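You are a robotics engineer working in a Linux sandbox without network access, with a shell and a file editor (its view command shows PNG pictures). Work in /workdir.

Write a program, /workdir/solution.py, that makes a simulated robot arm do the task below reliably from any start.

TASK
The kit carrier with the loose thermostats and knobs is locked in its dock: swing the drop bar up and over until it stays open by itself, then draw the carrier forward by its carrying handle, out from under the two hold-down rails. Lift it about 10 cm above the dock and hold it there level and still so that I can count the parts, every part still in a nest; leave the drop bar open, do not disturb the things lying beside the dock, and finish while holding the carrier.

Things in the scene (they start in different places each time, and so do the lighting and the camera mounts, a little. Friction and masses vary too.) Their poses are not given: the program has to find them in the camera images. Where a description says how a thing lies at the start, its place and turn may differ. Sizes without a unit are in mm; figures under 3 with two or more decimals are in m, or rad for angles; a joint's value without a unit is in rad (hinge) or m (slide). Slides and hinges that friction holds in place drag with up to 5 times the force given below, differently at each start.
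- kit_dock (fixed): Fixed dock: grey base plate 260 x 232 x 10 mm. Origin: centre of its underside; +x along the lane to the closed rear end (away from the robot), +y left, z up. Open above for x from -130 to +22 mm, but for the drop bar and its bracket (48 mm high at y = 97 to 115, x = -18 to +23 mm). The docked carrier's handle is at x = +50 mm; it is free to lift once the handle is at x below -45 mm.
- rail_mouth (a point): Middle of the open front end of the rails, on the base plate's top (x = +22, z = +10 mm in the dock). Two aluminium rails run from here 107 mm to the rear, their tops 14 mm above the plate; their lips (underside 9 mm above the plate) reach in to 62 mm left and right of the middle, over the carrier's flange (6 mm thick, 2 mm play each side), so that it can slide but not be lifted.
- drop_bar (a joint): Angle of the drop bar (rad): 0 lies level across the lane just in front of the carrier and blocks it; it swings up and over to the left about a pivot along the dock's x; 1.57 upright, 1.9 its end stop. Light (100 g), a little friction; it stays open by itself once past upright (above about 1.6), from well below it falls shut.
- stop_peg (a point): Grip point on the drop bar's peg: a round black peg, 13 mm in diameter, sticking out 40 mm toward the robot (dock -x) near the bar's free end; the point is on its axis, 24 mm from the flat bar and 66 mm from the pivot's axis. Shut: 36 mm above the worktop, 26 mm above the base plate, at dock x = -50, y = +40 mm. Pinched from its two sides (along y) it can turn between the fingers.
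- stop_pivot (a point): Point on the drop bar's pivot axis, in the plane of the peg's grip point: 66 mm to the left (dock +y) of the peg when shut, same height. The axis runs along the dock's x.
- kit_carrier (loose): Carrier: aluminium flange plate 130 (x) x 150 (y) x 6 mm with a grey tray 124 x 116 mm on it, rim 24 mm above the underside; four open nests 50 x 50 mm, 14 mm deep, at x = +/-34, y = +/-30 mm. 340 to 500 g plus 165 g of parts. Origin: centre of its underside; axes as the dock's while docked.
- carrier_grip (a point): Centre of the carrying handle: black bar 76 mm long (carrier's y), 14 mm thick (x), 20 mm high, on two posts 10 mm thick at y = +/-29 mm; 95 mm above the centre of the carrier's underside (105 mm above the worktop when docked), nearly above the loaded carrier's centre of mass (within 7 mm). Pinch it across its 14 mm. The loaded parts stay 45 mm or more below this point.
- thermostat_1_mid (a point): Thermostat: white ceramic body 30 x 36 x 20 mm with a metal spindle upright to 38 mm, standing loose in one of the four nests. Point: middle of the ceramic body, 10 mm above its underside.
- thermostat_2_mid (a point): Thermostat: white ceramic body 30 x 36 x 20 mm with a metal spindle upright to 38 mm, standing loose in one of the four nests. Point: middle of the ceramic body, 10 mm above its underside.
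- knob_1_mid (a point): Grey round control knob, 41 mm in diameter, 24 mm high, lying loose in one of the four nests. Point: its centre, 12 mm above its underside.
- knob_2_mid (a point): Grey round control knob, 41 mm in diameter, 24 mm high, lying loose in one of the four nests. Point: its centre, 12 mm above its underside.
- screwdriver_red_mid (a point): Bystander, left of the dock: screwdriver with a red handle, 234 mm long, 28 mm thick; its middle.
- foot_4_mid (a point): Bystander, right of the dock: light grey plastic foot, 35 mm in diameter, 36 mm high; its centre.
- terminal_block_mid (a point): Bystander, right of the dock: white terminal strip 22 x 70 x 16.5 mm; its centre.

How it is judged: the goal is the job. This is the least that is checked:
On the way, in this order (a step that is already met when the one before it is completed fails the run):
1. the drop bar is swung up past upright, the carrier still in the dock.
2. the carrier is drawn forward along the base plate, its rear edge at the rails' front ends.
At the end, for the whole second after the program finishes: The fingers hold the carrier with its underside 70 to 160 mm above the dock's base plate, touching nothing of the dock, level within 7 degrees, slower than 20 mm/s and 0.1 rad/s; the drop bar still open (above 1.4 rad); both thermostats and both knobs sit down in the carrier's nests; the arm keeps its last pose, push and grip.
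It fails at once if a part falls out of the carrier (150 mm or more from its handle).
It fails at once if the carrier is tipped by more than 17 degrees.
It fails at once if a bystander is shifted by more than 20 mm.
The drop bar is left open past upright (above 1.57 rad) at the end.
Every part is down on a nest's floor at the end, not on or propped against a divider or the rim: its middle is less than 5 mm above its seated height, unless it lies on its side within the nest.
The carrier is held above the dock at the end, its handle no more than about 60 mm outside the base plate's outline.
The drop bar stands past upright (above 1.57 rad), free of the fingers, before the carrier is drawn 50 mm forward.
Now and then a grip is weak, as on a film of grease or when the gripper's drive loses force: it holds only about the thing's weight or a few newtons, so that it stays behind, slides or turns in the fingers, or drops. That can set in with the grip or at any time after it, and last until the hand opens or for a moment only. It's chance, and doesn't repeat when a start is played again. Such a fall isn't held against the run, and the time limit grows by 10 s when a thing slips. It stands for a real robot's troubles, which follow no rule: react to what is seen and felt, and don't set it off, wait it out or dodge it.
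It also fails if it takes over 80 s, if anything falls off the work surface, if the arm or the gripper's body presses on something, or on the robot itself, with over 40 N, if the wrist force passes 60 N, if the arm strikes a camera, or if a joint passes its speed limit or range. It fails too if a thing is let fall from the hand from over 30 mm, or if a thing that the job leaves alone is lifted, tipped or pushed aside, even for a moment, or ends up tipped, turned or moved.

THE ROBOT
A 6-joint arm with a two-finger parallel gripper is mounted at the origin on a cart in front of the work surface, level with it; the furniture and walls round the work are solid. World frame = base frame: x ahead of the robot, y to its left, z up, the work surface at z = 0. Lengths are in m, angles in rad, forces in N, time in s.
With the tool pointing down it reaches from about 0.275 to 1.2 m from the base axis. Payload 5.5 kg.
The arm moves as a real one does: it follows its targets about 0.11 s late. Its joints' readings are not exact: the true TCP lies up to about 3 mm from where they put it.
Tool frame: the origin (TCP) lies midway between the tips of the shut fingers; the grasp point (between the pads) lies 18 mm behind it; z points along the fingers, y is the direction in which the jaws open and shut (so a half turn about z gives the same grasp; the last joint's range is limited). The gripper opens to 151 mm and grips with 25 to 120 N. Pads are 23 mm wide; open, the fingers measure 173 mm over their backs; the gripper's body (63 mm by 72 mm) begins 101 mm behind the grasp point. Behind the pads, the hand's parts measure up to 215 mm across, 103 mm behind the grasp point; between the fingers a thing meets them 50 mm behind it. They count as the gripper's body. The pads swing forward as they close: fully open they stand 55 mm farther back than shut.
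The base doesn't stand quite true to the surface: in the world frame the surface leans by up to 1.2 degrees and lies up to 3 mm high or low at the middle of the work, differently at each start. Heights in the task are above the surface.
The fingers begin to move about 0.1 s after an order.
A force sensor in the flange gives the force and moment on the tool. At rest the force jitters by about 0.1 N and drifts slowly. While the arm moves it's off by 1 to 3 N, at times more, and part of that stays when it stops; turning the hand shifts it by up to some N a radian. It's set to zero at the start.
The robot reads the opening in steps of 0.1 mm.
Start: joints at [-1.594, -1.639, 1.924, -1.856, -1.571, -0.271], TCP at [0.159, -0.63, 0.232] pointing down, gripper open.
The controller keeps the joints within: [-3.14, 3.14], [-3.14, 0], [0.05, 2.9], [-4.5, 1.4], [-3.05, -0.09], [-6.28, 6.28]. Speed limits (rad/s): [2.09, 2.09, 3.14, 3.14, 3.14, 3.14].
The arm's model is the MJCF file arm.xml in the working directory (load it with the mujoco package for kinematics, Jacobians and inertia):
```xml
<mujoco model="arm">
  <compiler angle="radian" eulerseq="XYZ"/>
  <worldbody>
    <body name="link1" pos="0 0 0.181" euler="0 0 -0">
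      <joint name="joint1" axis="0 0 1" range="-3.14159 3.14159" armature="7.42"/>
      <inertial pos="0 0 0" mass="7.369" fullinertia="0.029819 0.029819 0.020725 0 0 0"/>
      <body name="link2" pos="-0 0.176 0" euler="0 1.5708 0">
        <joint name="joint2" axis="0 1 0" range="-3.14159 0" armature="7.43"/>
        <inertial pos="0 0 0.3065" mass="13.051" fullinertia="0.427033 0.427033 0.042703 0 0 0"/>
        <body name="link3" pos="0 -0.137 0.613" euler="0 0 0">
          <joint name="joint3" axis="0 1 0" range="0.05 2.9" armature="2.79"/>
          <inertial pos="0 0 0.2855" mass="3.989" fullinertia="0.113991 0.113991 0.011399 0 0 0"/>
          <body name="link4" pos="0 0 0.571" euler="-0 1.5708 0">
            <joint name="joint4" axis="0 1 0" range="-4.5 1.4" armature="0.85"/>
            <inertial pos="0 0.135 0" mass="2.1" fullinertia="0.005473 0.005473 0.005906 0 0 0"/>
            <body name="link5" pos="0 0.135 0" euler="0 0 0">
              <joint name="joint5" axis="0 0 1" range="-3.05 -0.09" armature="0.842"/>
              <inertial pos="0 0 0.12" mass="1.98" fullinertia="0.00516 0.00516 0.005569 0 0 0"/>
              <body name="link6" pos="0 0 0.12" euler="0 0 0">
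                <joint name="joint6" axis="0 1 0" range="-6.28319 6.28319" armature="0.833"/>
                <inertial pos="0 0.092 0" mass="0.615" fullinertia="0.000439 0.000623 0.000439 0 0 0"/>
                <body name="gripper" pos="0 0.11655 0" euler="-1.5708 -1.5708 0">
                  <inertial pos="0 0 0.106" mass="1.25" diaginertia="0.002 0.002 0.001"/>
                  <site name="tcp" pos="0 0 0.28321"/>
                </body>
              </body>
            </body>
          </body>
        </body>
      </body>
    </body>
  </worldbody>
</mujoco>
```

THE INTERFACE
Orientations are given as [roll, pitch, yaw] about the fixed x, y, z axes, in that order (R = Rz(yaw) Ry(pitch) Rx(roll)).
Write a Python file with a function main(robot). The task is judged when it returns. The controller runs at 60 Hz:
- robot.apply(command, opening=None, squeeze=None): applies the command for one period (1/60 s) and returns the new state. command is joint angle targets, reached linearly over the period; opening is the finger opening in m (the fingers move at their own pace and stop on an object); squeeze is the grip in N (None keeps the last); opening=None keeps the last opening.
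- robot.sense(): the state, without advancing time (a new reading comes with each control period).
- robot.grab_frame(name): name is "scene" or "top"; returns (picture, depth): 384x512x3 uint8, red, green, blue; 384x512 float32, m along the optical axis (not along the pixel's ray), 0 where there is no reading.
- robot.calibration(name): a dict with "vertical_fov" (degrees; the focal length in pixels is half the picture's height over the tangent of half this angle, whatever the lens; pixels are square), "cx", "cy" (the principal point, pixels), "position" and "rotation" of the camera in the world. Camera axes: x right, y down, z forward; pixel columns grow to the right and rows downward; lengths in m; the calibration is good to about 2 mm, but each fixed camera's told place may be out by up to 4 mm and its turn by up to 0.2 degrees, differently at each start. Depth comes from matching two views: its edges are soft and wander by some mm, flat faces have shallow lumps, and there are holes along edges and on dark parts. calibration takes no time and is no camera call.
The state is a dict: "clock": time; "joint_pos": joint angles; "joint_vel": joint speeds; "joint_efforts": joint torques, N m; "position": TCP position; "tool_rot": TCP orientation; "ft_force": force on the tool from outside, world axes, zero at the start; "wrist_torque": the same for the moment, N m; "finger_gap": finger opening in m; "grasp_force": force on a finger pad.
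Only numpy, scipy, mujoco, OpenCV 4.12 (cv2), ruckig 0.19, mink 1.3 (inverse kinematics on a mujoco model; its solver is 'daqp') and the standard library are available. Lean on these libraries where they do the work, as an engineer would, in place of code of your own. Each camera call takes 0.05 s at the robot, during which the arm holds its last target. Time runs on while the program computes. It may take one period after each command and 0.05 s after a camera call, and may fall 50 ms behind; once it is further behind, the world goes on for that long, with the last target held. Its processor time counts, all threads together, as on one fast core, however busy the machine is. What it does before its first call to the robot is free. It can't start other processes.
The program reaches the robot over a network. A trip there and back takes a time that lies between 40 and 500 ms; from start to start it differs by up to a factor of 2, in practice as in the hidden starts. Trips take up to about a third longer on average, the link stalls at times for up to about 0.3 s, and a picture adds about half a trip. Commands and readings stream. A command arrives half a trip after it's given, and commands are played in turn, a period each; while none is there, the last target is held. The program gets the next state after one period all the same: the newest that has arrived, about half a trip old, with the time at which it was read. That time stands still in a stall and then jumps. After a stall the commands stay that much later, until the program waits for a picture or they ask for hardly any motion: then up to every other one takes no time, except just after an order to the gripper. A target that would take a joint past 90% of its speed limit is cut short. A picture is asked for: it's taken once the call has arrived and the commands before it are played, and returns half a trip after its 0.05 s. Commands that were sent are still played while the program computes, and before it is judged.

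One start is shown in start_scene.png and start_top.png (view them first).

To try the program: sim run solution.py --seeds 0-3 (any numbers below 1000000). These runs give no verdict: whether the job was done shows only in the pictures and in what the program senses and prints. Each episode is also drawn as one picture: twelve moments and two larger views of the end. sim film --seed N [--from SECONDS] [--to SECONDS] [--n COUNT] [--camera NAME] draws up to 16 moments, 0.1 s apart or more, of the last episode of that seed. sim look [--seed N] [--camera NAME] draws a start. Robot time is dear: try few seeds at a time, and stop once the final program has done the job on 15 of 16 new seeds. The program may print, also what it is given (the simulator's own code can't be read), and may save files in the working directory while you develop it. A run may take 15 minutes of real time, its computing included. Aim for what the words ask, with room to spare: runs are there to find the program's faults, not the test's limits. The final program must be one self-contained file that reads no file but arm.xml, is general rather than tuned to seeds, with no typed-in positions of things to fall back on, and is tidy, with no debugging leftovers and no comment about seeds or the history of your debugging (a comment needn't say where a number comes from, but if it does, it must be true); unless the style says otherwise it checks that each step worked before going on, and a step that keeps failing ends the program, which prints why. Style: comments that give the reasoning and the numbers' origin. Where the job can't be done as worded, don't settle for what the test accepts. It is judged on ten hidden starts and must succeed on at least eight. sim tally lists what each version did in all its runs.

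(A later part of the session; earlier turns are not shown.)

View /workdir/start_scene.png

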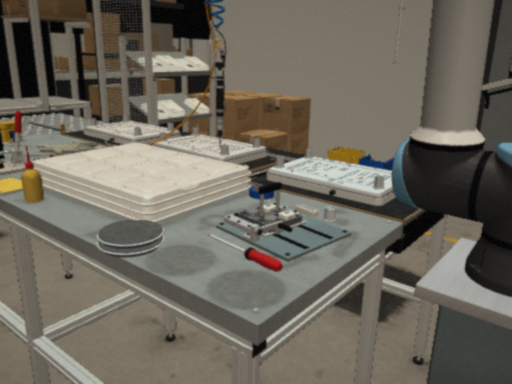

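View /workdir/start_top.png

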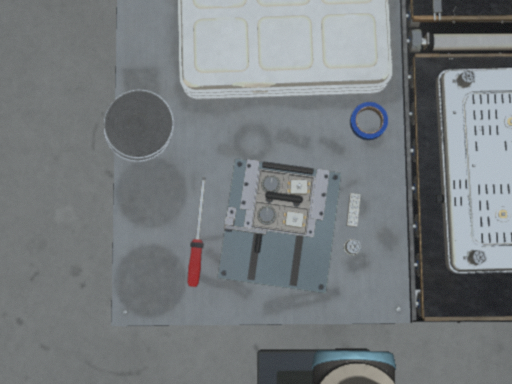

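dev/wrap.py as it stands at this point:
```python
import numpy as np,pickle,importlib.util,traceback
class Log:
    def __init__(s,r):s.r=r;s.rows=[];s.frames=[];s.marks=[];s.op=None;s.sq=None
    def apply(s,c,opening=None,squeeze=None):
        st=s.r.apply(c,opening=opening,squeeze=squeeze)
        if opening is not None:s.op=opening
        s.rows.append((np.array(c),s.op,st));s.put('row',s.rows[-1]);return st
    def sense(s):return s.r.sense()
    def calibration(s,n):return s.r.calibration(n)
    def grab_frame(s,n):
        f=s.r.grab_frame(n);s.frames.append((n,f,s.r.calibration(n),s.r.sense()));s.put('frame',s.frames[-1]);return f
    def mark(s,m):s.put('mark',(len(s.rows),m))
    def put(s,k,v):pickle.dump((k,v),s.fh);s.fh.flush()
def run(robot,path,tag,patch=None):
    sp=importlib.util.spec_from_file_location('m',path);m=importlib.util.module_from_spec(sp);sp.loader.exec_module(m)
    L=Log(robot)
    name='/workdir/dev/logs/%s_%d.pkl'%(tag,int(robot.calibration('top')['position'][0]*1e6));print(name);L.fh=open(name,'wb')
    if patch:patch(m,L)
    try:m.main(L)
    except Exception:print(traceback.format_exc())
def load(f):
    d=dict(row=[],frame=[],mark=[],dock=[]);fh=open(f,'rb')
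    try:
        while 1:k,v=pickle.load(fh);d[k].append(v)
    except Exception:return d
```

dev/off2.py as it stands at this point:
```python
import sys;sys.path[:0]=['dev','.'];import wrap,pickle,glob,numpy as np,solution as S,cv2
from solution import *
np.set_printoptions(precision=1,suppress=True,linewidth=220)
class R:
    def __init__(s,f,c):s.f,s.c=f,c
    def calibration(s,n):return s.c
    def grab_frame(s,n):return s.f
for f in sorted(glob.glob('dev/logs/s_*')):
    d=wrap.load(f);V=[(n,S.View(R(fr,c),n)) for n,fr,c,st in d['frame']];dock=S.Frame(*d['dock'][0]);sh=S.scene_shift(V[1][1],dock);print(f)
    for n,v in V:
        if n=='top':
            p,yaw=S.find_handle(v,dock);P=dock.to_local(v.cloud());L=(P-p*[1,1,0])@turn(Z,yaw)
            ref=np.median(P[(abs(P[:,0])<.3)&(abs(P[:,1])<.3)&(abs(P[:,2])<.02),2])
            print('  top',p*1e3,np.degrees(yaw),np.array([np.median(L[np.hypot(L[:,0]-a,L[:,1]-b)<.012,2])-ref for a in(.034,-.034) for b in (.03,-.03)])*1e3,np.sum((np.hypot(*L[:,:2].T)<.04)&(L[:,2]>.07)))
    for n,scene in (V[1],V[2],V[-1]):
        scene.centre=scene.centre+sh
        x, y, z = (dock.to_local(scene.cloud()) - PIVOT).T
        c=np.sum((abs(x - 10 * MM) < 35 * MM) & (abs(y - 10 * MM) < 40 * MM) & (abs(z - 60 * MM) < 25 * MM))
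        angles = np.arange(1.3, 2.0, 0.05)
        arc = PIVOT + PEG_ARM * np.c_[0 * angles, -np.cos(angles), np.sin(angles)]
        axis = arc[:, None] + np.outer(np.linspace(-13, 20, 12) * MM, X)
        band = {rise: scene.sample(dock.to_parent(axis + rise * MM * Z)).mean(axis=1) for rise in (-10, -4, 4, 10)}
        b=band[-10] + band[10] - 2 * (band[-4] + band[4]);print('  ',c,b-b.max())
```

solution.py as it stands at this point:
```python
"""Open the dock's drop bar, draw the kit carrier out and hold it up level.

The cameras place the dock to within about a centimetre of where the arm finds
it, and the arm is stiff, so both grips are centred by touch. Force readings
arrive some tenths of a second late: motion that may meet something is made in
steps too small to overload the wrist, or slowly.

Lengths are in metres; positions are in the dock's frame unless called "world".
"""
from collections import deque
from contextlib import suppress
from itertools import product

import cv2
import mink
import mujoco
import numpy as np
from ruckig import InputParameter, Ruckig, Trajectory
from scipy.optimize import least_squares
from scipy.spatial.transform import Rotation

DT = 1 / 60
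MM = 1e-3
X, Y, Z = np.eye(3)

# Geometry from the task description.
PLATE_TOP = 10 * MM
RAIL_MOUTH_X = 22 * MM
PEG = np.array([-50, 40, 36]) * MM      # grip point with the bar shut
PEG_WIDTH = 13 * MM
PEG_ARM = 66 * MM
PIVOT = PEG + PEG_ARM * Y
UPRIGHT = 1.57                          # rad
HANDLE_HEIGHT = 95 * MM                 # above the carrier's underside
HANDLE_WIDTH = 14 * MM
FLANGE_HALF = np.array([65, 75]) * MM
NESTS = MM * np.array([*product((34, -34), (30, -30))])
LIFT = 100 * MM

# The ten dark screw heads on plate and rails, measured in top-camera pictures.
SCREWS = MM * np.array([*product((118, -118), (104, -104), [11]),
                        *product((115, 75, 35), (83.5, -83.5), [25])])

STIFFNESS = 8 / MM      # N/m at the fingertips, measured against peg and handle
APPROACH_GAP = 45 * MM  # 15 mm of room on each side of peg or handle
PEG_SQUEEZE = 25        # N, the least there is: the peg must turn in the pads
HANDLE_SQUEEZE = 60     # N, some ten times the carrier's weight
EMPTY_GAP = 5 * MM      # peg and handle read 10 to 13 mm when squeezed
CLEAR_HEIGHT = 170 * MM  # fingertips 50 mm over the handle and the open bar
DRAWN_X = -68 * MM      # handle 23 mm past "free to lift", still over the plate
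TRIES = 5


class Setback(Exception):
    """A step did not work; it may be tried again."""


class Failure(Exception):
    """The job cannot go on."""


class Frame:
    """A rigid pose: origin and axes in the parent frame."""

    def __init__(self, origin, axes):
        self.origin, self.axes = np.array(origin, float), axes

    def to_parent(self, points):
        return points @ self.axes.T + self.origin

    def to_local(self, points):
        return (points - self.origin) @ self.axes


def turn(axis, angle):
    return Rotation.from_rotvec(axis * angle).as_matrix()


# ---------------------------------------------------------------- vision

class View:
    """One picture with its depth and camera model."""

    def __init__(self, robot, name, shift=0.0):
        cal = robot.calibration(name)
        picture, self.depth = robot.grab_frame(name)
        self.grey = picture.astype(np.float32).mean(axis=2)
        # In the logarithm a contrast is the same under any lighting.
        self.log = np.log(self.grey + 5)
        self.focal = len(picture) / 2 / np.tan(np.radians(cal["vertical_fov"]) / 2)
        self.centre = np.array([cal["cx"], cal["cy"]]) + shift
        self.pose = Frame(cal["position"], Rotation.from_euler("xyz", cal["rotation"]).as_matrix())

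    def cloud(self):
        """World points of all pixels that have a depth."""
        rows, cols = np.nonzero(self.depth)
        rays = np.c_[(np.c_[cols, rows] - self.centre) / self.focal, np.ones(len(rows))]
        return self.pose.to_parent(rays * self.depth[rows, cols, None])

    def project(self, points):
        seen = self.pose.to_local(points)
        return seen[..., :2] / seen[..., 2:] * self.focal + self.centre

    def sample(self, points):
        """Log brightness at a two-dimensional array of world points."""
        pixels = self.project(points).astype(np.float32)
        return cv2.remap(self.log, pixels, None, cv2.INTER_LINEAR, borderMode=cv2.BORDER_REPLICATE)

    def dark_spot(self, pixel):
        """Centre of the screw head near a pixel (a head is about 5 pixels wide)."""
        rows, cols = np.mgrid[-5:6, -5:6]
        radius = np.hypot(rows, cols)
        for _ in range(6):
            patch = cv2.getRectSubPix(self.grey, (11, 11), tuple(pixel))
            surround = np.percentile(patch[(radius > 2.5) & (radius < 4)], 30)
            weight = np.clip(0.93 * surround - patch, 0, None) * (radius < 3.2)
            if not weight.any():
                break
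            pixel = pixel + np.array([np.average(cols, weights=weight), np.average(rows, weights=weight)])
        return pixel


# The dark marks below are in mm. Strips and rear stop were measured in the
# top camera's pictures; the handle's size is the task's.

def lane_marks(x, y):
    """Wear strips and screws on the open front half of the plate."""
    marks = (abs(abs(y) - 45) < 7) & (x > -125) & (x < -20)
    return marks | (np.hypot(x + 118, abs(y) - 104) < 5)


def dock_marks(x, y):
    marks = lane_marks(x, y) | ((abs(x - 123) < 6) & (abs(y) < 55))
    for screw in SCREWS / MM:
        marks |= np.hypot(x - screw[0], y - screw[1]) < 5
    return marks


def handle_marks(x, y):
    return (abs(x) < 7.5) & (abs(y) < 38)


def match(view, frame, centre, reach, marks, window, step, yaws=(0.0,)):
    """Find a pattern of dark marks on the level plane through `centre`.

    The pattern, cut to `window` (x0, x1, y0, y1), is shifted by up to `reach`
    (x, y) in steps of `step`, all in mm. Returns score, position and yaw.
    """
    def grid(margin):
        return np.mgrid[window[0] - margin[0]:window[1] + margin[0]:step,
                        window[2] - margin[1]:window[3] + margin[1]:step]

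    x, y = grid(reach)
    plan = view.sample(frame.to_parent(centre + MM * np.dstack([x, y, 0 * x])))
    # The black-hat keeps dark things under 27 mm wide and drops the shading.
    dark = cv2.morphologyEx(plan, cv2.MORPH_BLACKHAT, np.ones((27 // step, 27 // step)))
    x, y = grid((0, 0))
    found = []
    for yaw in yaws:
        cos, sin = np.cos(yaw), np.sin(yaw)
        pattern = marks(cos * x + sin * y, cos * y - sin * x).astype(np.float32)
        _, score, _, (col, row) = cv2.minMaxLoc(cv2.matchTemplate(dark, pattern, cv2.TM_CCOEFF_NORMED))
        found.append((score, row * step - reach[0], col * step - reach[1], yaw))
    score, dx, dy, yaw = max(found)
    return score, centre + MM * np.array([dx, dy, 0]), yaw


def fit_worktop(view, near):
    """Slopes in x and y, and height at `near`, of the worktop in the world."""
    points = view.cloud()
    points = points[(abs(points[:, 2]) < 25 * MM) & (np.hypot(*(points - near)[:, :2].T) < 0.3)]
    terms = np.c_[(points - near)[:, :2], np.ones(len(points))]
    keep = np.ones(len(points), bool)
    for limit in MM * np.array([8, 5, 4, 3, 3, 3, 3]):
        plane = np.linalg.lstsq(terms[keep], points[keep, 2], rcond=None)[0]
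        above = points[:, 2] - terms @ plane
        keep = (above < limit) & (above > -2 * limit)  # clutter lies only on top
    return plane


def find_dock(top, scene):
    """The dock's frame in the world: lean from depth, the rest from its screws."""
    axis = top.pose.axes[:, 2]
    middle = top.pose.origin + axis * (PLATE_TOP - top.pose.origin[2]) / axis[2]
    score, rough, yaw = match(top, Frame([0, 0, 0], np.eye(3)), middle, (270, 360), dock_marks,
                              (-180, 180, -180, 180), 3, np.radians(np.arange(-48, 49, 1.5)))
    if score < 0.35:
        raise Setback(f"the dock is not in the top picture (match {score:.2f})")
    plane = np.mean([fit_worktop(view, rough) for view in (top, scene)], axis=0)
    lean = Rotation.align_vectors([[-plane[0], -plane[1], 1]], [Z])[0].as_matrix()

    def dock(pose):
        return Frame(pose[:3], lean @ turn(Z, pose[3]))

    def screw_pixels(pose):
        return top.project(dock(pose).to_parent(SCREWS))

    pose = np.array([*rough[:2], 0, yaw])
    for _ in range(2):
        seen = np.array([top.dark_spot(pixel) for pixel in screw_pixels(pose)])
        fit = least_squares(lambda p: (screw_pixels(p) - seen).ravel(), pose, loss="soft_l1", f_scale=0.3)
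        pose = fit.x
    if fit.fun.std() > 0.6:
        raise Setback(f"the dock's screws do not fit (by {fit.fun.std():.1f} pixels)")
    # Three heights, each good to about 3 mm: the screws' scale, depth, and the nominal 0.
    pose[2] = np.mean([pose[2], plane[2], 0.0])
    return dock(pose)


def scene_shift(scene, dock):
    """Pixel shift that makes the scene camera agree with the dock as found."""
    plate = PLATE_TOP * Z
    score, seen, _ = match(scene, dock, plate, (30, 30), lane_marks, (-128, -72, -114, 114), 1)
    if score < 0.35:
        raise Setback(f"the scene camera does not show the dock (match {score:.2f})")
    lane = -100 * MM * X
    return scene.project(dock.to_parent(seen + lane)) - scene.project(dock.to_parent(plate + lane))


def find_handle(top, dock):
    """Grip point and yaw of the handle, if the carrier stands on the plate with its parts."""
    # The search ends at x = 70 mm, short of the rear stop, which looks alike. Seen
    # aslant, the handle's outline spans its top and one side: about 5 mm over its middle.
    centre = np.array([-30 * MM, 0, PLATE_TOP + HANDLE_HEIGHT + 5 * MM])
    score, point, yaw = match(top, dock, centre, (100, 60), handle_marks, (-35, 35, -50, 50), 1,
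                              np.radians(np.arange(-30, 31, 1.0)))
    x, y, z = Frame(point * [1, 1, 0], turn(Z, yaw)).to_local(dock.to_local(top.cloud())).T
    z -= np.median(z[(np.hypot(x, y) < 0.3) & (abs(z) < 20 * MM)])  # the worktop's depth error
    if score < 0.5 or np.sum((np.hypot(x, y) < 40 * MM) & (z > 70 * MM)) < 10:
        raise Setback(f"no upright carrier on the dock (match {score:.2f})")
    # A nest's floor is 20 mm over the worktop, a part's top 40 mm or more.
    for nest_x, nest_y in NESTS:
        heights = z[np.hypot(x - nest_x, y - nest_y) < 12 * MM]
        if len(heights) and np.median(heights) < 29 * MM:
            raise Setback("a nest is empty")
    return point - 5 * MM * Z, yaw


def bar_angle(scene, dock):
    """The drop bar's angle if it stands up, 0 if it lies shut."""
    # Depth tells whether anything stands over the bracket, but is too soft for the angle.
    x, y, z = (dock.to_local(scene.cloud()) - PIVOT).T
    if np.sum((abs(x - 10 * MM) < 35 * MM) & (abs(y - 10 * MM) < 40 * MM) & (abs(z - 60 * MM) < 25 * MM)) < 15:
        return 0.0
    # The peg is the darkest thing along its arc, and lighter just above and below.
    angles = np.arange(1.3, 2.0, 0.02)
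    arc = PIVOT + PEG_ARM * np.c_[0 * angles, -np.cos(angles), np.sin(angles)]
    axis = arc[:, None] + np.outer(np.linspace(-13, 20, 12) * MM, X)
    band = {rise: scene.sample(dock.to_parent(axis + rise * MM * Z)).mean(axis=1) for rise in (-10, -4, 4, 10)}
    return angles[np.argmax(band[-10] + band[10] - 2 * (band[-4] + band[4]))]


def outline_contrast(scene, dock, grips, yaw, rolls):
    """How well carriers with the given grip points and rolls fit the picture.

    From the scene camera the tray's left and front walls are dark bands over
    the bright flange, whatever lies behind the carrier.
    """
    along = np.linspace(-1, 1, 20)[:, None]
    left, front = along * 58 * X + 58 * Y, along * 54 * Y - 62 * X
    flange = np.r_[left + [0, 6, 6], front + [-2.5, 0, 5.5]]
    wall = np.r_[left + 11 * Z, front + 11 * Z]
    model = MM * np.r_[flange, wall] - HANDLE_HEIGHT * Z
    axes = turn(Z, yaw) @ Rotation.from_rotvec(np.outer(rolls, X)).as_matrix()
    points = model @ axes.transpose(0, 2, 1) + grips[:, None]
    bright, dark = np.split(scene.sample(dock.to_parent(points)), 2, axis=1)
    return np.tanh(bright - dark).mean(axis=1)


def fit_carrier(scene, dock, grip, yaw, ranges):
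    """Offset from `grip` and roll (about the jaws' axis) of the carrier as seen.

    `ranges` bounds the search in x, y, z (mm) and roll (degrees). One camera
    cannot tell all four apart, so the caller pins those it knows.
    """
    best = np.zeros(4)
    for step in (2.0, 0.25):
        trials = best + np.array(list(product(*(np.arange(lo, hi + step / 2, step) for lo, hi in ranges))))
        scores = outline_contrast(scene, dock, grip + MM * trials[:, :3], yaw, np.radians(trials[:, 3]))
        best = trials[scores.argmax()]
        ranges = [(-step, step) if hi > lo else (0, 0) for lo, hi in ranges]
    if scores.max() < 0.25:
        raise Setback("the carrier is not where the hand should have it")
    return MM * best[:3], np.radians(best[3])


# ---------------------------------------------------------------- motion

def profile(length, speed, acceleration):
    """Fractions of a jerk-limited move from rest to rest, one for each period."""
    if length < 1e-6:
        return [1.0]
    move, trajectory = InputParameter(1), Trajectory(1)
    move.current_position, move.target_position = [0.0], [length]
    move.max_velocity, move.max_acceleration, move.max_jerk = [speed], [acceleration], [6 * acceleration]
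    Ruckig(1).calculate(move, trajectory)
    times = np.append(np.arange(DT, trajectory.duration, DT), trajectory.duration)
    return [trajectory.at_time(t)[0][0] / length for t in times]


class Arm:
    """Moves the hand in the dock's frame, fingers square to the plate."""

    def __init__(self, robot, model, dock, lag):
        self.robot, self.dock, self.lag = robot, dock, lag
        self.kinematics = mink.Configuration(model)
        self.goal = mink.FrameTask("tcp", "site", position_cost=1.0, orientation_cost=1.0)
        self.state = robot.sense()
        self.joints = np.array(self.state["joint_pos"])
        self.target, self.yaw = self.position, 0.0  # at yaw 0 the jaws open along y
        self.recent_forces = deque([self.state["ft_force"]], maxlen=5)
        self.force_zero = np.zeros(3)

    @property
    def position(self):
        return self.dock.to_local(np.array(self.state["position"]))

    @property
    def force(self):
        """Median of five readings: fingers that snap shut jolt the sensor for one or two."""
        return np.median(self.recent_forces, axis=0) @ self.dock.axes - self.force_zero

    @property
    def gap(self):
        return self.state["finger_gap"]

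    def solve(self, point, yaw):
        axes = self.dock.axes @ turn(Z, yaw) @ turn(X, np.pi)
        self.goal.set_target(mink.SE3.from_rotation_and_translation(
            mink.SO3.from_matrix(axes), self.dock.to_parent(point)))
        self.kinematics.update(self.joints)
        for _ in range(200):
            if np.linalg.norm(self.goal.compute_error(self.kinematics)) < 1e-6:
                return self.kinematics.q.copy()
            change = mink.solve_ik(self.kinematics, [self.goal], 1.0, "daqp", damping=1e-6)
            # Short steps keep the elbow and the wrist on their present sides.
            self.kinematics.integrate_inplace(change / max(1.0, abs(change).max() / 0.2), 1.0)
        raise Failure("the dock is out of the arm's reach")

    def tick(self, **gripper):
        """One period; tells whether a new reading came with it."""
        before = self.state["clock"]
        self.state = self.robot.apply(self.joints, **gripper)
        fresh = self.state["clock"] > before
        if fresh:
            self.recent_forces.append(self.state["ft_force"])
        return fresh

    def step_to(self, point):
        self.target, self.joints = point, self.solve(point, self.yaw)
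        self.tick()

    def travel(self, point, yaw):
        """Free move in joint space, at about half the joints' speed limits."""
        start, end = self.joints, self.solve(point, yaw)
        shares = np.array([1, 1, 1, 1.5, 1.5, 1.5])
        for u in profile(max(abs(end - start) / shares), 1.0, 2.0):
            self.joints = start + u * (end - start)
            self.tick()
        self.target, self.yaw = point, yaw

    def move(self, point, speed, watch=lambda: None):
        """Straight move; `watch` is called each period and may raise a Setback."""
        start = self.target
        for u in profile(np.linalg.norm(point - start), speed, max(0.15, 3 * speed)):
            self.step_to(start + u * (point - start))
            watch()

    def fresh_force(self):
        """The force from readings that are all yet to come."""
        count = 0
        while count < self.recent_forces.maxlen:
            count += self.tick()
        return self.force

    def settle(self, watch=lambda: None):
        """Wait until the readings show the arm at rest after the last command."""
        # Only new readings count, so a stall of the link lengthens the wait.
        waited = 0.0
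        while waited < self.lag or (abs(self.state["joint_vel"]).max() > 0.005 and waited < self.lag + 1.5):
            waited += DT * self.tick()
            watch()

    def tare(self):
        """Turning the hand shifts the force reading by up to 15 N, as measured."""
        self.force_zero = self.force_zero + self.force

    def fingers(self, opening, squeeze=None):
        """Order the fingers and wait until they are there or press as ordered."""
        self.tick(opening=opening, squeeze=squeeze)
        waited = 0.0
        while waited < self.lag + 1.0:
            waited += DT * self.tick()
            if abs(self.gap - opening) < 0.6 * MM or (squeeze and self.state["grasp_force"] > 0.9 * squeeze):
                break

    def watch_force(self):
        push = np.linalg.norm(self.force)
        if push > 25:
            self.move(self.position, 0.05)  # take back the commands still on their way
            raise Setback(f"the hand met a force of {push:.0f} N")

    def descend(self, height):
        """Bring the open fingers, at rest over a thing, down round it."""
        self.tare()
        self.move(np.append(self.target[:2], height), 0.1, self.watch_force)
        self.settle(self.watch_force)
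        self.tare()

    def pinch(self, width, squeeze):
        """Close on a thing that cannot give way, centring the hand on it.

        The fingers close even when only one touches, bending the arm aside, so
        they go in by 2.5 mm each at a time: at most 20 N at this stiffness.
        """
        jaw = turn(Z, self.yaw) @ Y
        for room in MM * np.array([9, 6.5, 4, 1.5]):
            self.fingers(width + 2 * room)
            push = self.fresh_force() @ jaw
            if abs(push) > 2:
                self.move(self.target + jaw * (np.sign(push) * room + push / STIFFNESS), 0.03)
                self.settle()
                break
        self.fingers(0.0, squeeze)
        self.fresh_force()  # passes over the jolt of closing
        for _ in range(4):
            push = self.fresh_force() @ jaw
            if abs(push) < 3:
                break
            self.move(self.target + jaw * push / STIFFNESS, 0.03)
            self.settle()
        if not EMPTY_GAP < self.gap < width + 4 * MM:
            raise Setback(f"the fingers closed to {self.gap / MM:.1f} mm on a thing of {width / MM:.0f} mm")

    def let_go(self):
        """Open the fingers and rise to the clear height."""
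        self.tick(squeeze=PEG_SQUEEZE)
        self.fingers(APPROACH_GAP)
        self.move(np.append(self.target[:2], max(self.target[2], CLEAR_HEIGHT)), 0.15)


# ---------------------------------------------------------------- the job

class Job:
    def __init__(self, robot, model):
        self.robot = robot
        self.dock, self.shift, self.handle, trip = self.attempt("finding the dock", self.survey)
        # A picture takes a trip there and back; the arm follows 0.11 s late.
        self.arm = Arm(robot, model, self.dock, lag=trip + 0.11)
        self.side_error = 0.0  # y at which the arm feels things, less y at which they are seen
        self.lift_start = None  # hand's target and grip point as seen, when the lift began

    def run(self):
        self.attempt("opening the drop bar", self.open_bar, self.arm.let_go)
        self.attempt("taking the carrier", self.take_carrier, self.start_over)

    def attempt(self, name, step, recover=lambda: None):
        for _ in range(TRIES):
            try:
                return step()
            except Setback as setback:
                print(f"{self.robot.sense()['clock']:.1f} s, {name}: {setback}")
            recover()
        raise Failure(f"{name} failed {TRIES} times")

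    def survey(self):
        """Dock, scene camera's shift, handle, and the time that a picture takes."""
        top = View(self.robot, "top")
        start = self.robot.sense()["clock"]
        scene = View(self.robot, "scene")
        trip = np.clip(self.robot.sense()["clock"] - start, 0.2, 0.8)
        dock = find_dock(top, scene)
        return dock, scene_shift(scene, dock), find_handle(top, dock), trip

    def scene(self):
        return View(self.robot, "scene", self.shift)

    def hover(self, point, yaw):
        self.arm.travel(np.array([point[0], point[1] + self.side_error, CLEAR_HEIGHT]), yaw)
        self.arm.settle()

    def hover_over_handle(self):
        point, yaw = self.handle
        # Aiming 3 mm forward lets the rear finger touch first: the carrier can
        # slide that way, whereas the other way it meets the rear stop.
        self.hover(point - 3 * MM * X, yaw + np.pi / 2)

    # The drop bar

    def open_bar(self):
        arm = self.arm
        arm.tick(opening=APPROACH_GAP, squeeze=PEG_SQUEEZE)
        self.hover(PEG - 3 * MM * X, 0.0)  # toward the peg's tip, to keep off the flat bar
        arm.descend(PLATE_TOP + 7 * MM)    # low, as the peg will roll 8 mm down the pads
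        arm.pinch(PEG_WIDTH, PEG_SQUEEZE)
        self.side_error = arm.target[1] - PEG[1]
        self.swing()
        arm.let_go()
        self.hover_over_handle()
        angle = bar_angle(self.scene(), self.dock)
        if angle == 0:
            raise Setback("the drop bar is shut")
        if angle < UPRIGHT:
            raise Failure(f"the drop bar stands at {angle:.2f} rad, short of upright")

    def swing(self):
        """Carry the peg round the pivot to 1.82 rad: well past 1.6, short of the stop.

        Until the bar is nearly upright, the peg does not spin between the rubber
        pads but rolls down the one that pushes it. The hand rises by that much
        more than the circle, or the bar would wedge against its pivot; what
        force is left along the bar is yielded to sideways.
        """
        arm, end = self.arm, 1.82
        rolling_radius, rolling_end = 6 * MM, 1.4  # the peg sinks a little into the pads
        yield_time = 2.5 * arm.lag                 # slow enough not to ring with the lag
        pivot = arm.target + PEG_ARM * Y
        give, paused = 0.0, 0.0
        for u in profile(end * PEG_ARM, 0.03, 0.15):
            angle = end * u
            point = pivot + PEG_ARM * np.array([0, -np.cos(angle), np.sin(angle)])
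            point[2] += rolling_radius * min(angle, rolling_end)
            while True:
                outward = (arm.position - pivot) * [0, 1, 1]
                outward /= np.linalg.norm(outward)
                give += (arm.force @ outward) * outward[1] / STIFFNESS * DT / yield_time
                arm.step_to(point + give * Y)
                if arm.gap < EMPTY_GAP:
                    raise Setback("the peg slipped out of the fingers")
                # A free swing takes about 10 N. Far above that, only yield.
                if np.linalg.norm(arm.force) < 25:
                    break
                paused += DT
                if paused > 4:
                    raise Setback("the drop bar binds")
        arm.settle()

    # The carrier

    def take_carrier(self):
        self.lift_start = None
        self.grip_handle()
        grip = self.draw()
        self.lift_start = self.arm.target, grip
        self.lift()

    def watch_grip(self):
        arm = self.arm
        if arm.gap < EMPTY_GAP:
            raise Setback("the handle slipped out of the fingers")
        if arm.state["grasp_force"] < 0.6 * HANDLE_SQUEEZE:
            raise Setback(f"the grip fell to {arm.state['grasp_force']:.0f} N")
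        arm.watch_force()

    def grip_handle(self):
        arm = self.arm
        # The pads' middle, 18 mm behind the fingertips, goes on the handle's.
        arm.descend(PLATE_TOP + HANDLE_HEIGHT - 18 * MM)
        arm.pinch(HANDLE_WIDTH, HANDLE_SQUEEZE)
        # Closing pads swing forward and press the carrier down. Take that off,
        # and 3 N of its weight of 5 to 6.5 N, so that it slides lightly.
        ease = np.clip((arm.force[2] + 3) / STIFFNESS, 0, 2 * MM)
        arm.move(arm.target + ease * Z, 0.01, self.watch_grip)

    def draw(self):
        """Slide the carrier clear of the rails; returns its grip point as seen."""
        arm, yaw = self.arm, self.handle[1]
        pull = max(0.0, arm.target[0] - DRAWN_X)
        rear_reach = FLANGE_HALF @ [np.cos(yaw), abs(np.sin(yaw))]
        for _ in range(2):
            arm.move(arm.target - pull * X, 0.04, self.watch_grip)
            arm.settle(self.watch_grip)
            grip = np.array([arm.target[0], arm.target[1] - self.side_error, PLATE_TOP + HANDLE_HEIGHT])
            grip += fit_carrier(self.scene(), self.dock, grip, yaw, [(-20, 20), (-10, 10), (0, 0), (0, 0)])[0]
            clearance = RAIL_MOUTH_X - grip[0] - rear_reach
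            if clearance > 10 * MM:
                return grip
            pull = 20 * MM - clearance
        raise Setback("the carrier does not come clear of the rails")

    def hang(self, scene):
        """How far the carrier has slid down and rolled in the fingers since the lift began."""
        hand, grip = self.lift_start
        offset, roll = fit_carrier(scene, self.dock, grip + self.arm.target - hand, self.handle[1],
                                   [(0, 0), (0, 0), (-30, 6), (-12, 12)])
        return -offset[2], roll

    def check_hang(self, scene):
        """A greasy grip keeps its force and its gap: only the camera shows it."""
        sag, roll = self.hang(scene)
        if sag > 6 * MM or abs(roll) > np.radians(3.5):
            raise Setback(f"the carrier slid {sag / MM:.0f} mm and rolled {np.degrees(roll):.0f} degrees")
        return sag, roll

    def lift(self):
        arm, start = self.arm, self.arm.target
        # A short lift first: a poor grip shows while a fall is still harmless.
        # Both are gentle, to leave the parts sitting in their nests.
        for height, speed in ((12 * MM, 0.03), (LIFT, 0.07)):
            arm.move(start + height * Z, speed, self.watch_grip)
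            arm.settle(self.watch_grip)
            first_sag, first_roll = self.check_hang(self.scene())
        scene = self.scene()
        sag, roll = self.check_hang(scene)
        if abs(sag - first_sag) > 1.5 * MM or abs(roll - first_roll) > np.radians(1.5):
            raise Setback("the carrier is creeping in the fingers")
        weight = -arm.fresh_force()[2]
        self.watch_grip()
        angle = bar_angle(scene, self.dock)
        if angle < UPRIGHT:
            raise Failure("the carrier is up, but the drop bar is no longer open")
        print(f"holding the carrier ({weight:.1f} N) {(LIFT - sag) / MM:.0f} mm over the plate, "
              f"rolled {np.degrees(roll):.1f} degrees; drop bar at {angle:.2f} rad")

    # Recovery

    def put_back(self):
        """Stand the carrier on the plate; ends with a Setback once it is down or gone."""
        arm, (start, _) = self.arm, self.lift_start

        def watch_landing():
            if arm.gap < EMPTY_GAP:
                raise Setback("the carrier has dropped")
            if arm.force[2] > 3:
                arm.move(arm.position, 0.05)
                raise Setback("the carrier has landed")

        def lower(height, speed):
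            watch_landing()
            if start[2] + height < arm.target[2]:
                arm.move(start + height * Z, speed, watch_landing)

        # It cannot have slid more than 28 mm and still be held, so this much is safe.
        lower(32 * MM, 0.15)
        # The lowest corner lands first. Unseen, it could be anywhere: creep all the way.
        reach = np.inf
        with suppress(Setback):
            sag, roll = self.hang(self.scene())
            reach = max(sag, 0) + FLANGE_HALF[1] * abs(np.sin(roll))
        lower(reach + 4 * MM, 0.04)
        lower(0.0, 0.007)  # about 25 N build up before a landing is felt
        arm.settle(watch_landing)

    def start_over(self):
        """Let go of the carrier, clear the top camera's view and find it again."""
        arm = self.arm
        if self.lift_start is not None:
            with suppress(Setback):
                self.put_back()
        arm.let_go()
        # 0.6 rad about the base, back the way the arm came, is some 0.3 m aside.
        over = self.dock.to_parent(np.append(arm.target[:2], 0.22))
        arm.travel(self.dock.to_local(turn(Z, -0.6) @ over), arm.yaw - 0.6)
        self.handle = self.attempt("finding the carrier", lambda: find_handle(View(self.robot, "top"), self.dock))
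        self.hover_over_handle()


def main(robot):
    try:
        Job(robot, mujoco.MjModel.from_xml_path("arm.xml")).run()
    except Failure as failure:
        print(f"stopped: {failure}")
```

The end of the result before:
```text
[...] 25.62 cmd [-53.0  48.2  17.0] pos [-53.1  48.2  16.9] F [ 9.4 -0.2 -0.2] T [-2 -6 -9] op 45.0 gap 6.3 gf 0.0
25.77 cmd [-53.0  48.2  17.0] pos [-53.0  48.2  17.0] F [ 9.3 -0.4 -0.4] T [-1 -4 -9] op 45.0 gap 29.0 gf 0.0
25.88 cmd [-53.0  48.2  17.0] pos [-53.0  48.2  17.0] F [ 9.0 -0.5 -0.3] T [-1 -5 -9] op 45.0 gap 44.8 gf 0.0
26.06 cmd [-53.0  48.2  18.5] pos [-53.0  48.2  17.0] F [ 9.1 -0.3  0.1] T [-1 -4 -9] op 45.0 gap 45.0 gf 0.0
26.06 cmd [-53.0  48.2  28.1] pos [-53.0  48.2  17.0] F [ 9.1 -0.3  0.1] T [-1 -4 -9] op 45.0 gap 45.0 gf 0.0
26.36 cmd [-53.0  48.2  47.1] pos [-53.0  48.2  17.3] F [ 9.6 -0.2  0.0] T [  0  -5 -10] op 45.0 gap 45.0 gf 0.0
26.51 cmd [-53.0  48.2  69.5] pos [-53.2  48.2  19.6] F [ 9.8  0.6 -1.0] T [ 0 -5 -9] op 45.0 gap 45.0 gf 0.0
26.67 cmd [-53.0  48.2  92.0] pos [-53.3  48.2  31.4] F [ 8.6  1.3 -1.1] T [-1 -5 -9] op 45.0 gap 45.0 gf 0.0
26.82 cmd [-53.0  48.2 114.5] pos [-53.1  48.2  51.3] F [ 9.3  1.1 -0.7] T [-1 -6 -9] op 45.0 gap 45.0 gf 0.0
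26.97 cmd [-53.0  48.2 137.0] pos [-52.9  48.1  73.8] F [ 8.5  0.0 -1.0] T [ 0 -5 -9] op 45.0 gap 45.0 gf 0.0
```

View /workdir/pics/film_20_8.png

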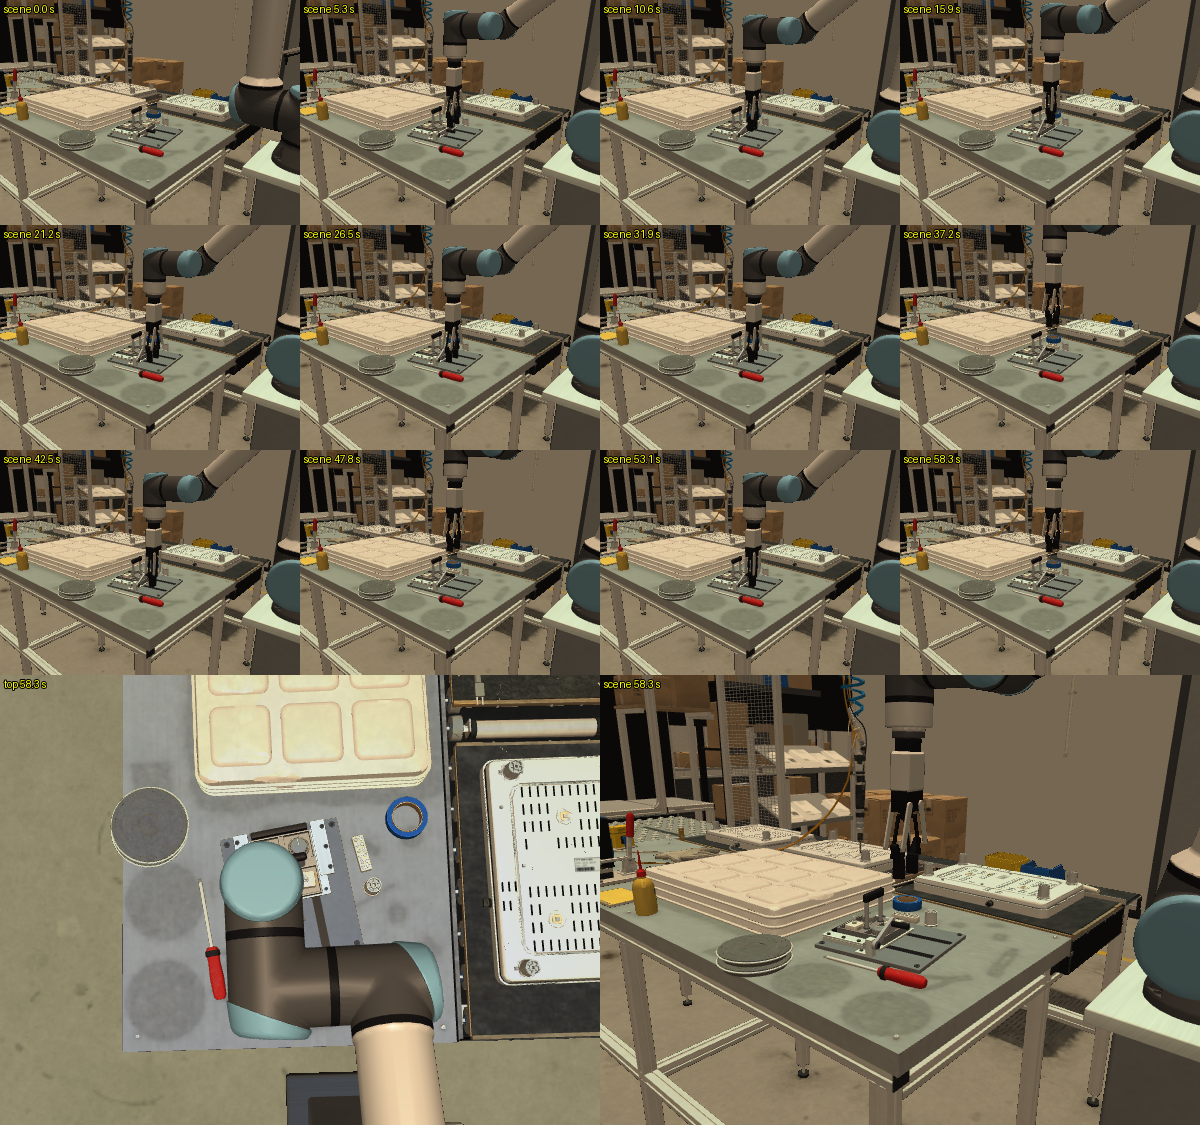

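```bash
cd /workdir; python - <<'E'
s=open('solution.py').read()
def rep(a,b):
    global s
    assert s.count(a)==1,(s.count(a),a);s=s.replace(a,b)
def between(a,b,new):
    global s
    i=s.index(a);j=s.index(b,i);s=s[:i]+new+s[j:]
rep('''# ---------------------------------------------------------------- vision
''','''def peg_at(angle):
    """The peg's grip point with the drop bar at an angle."""
    return PIVOT + PEG_ARM * np.array([0, -np.cos(angle), np.sin(angle)])


def angle_change(angle, sideways):
    """The turn of the bar that a sideways shift of the pinched peg stands for.

    Near level the peg hardly moves sideways, so there the shift is mistrusted.
    """
    return sideways / PEG_ARM * np.sin(angle) / (np.sin(angle) ** 2 + 0.05)


# ---------------------------------------------------------------- vision
''')
between("def bar_angle","def outline_contrast",'''def bar_angle(scene, dock):
    """The drop bar's angle, from the place of its black peg.

    Along its arc the peg is the only band that is black over 8 mm of height
    and lighter above and below; from this camera the wear strips look thinner.
    """
    angles = np.arange(0, 1.95, 0.02)
    axis = np.array([peg_at(angle) for angle in angles])[:, None] + np.outer(np.linspace(-13, 20, 12) * MM, X)
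    band = {rise: scene.sample(dock.to_parent(axis + rise * MM * Z)).mean(axis=1) for rise in (-10, -4, 4, 10)}
    return angles[np.argmax(band[-10] + band[10] - 2 * (band[-4] + band[4]))]


''')
between("    def open_bar","    # The carrier",'''    def open_bar(self):
        arm, peg = self.arm, peg_at(self.bar)
        arm.tick(opening=APPROACH_GAP, squeeze=PEG_SQUEEZE)
        self.hover(peg - 3 * MM * X, 0.0)  # toward the peg's tip, to keep off the flat bar
        # Deep, as the peg will roll 8 mm down the pads; still 7 mm over the plate.
        arm.descend(peg[2] - 19 * MM)
        arm.pinch(PEG_WIDTH, PEG_SQUEEZE)
        surprise = arm.target[1] - peg[1] - self.side_error
        if self.bar == 0:
            self.side_error += surprise
        self.swing(self.bar + angle_change(self.bar, surprise))
        arm.let_go()
        self.hover_over_handle()
        angle = bar_angle(self.scene(), self.dock)
        if angle < STAYS_OPEN:
            raise Setback(f"the drop bar stands at {angle:.2f} rad")

    def find_bar(self):
        """Once let go, the bar falls shut or its hinge's friction holds it partway."""
        self.arm.let_go()
        self.bar = bar_angle(self.scene(), self.dock)

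    def swing(self, angle):
        """Carry the peg round the pivot to 1.82 rad: well past 1.6, short of the stop.

        Until the bar is nearly upright, the peg does not spin between the rubber
        pads but rolls down the one that pushes it. The hand rises by that much
        more than the circle, or the bar would wedge against its pivot. Force
        along the bar means that the peg has slid in the pads and the angle is
        not as thought: the hand yields sideways and corrects the angle with it.
        """
        arm, end = self.arm, 1.82
        rolling_radius, rolling_end = 6 * MM, 1.4  # the peg sinks a little into the pads
        yield_time = 2.5 * arm.lag                 # slow enough not to ring with the lag
        shares = deque(profile(abs(end - angle) * PEG_ARM, 0.025, 0.15))
        done, paused = 0.0, 0.0
        while shares:
            if not EMPTY_GAP < arm.gap < PEG_WIDTH + 2 * MM:
                raise Setback("the fingers lost the peg")
            advance = 0.0
            if np.linalg.norm(arm.force) < 22:  # a free swing takes up to about 15 N
                advance = (end - angle) * (shares[0] - done) / max(1 - done, 1e-9)
                done = shares.popleft()
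            elif (paused := paused + DT) > 4:
                raise Setback("the drop bar binds")
            outward = (peg_at(angle) - PIVOT) / PEG_ARM
            give = (arm.force @ outward) * outward[1] / STIFFNESS * DT / yield_time
            rolled = rolling_radius * advance * (angle < rolling_end)
            arm.step_to(arm.target + peg_at(angle + advance) - peg_at(angle) + rolled * Z + give * Y)
            angle += advance + angle_change(angle, give)
        arm.settle()

''')
rep("self.open_bar, self.arm.let_go)","self.open_bar, self.find_bar)")
rep("UPRIGHT = 1.57                          # rad","STAYS_OPEN = 1.65                       # rad: \"above about 1.6\", with a margin")
rep("if angle < UPRIGHT:\n            raise Failure(\"the carrier","if angle < STAYS_OPEN:\n            raise Failure(\"the carrier")
rep("        self.side_error = 0.0 ","        self.bar = 0.0          # the drop bar's angle; it starts shut\n        self.side_error = 0.0  ")
open('solution.py','w').write(s)
E
cat > dev/off3.py <<'E'
import sys;sys.path[:0]=['dev','.'];import wrap,pickle,glob,numpy as np,solution as S,cv2
from solution import *
np.set_printoptions(precision=1,suppress=True,linewidth=220)
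class R:
    def __init__(s,f,c):s.f,s.c=f,c
    def calibration(s,n):return s.c
    def grab_frame(s,n):return s.f
for f in sorted(sum((glob.glob(a) for a in sys.argv[1:]),[])):
    d=wrap.load(f);V=[S.View(R(fr,c),n) for n,fr,c,st in d['frame'] if n=='scene'];dock=S.Frame(*d['dock'][0]);sh=S.scene_shift(V[0],dock);o=[]
    for scene in V:
        scene.centre=scene.centre+sh
        angles = np.arange(0, 1.95, 0.02)
        axis = np.array([peg_at(angle) for angle in angles])[:, None] + np.outer(np.linspace(-13, 20, 12) * MM, X)
        band = {rise: scene.sample(dock.to_parent(axis + rise * MM * Z)).mean(axis=1) for rise in (-10, -4, 4, 10)}
        b=band[-10] + band[10] - 2 * (band[-4] + band[4]);a=angles[b.argmax()];o.append('%.2f(%.1f)'%(a,b.max()-b[abs(angles-a)>.25].max()))
    mk=[i for i,m in d['mark'] if m=='swing'];fm=0
    if mk:
        i=mk[0];j=[k for k,m in d['mark'] if k>i][0];F=np.array([r[2]['ft_force'] for r in d['row']]);k=[k for k,m in d['mark'] if m=='pinch'][0]
        from scipy.ndimage import median_filter
        G=median_filter((F[i:j]-F[k])@dock.axes,(5,1));fm=(np.linalg.norm(G,axis=1).max().round(1),abs(G).max(0))
    print(f[9:],*o,fm)
E
python dev/off3.py 'dev/logs/s_*' 'dev/logs/inj*'
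```

```text
inj_419124.pkl 0.00(2.6) (np.float64(49.8), array([16.2, 45.9, 24.7]))
s_406761.pkl 0.00(3.7) 1.80(4.0) 1.80(3.7) 1.80(3.8) 1.80(2.7) 1.80(2.8) (np.float64(15.5), array([ 7.7,  8.9, 10.5]))
s_409552.pkl 0.00(4.1) 1.82(3.1) 1.86(4.3) 1.86(4.3) 1.86(3.4) 1.86(3.5) (np.float64(16.0), array([ 7.8,  8.5, 11.1]))
s_414314.pkl 0.00(4.0) 1.82(3.9) 1.84(2.4) 1.84(3.3) 1.84(2.5) 1.84(2.5) (np.float64(14.7), array([ 5.8,  9.5, 10.9]))
s_423008.pkl 0.00(2.4) 1.80(1.6) 1.84(2.8) 1.84(2.8) 1.84(1.9) 1.84(1.9) (np.float64(12.6), array([4. , 8.2, 9.2]))
s_438017.pkl 0.00(2.7) 1.80(2.6) 1.80(3.1) 1.80(3.2) 1.80(2.0) 1.80(2.0) (np.float64(12.9), array([4.2, 7.7, 9.9]))
s_452610.pkl 0.00(2.9) 1.82(1.3) 1.84(1.5) 1.84(2.3) 1.84(1.4) 1.84(1.4) (np.float64(15.6), array([ 8.1,  8.8, 10.9]))
```

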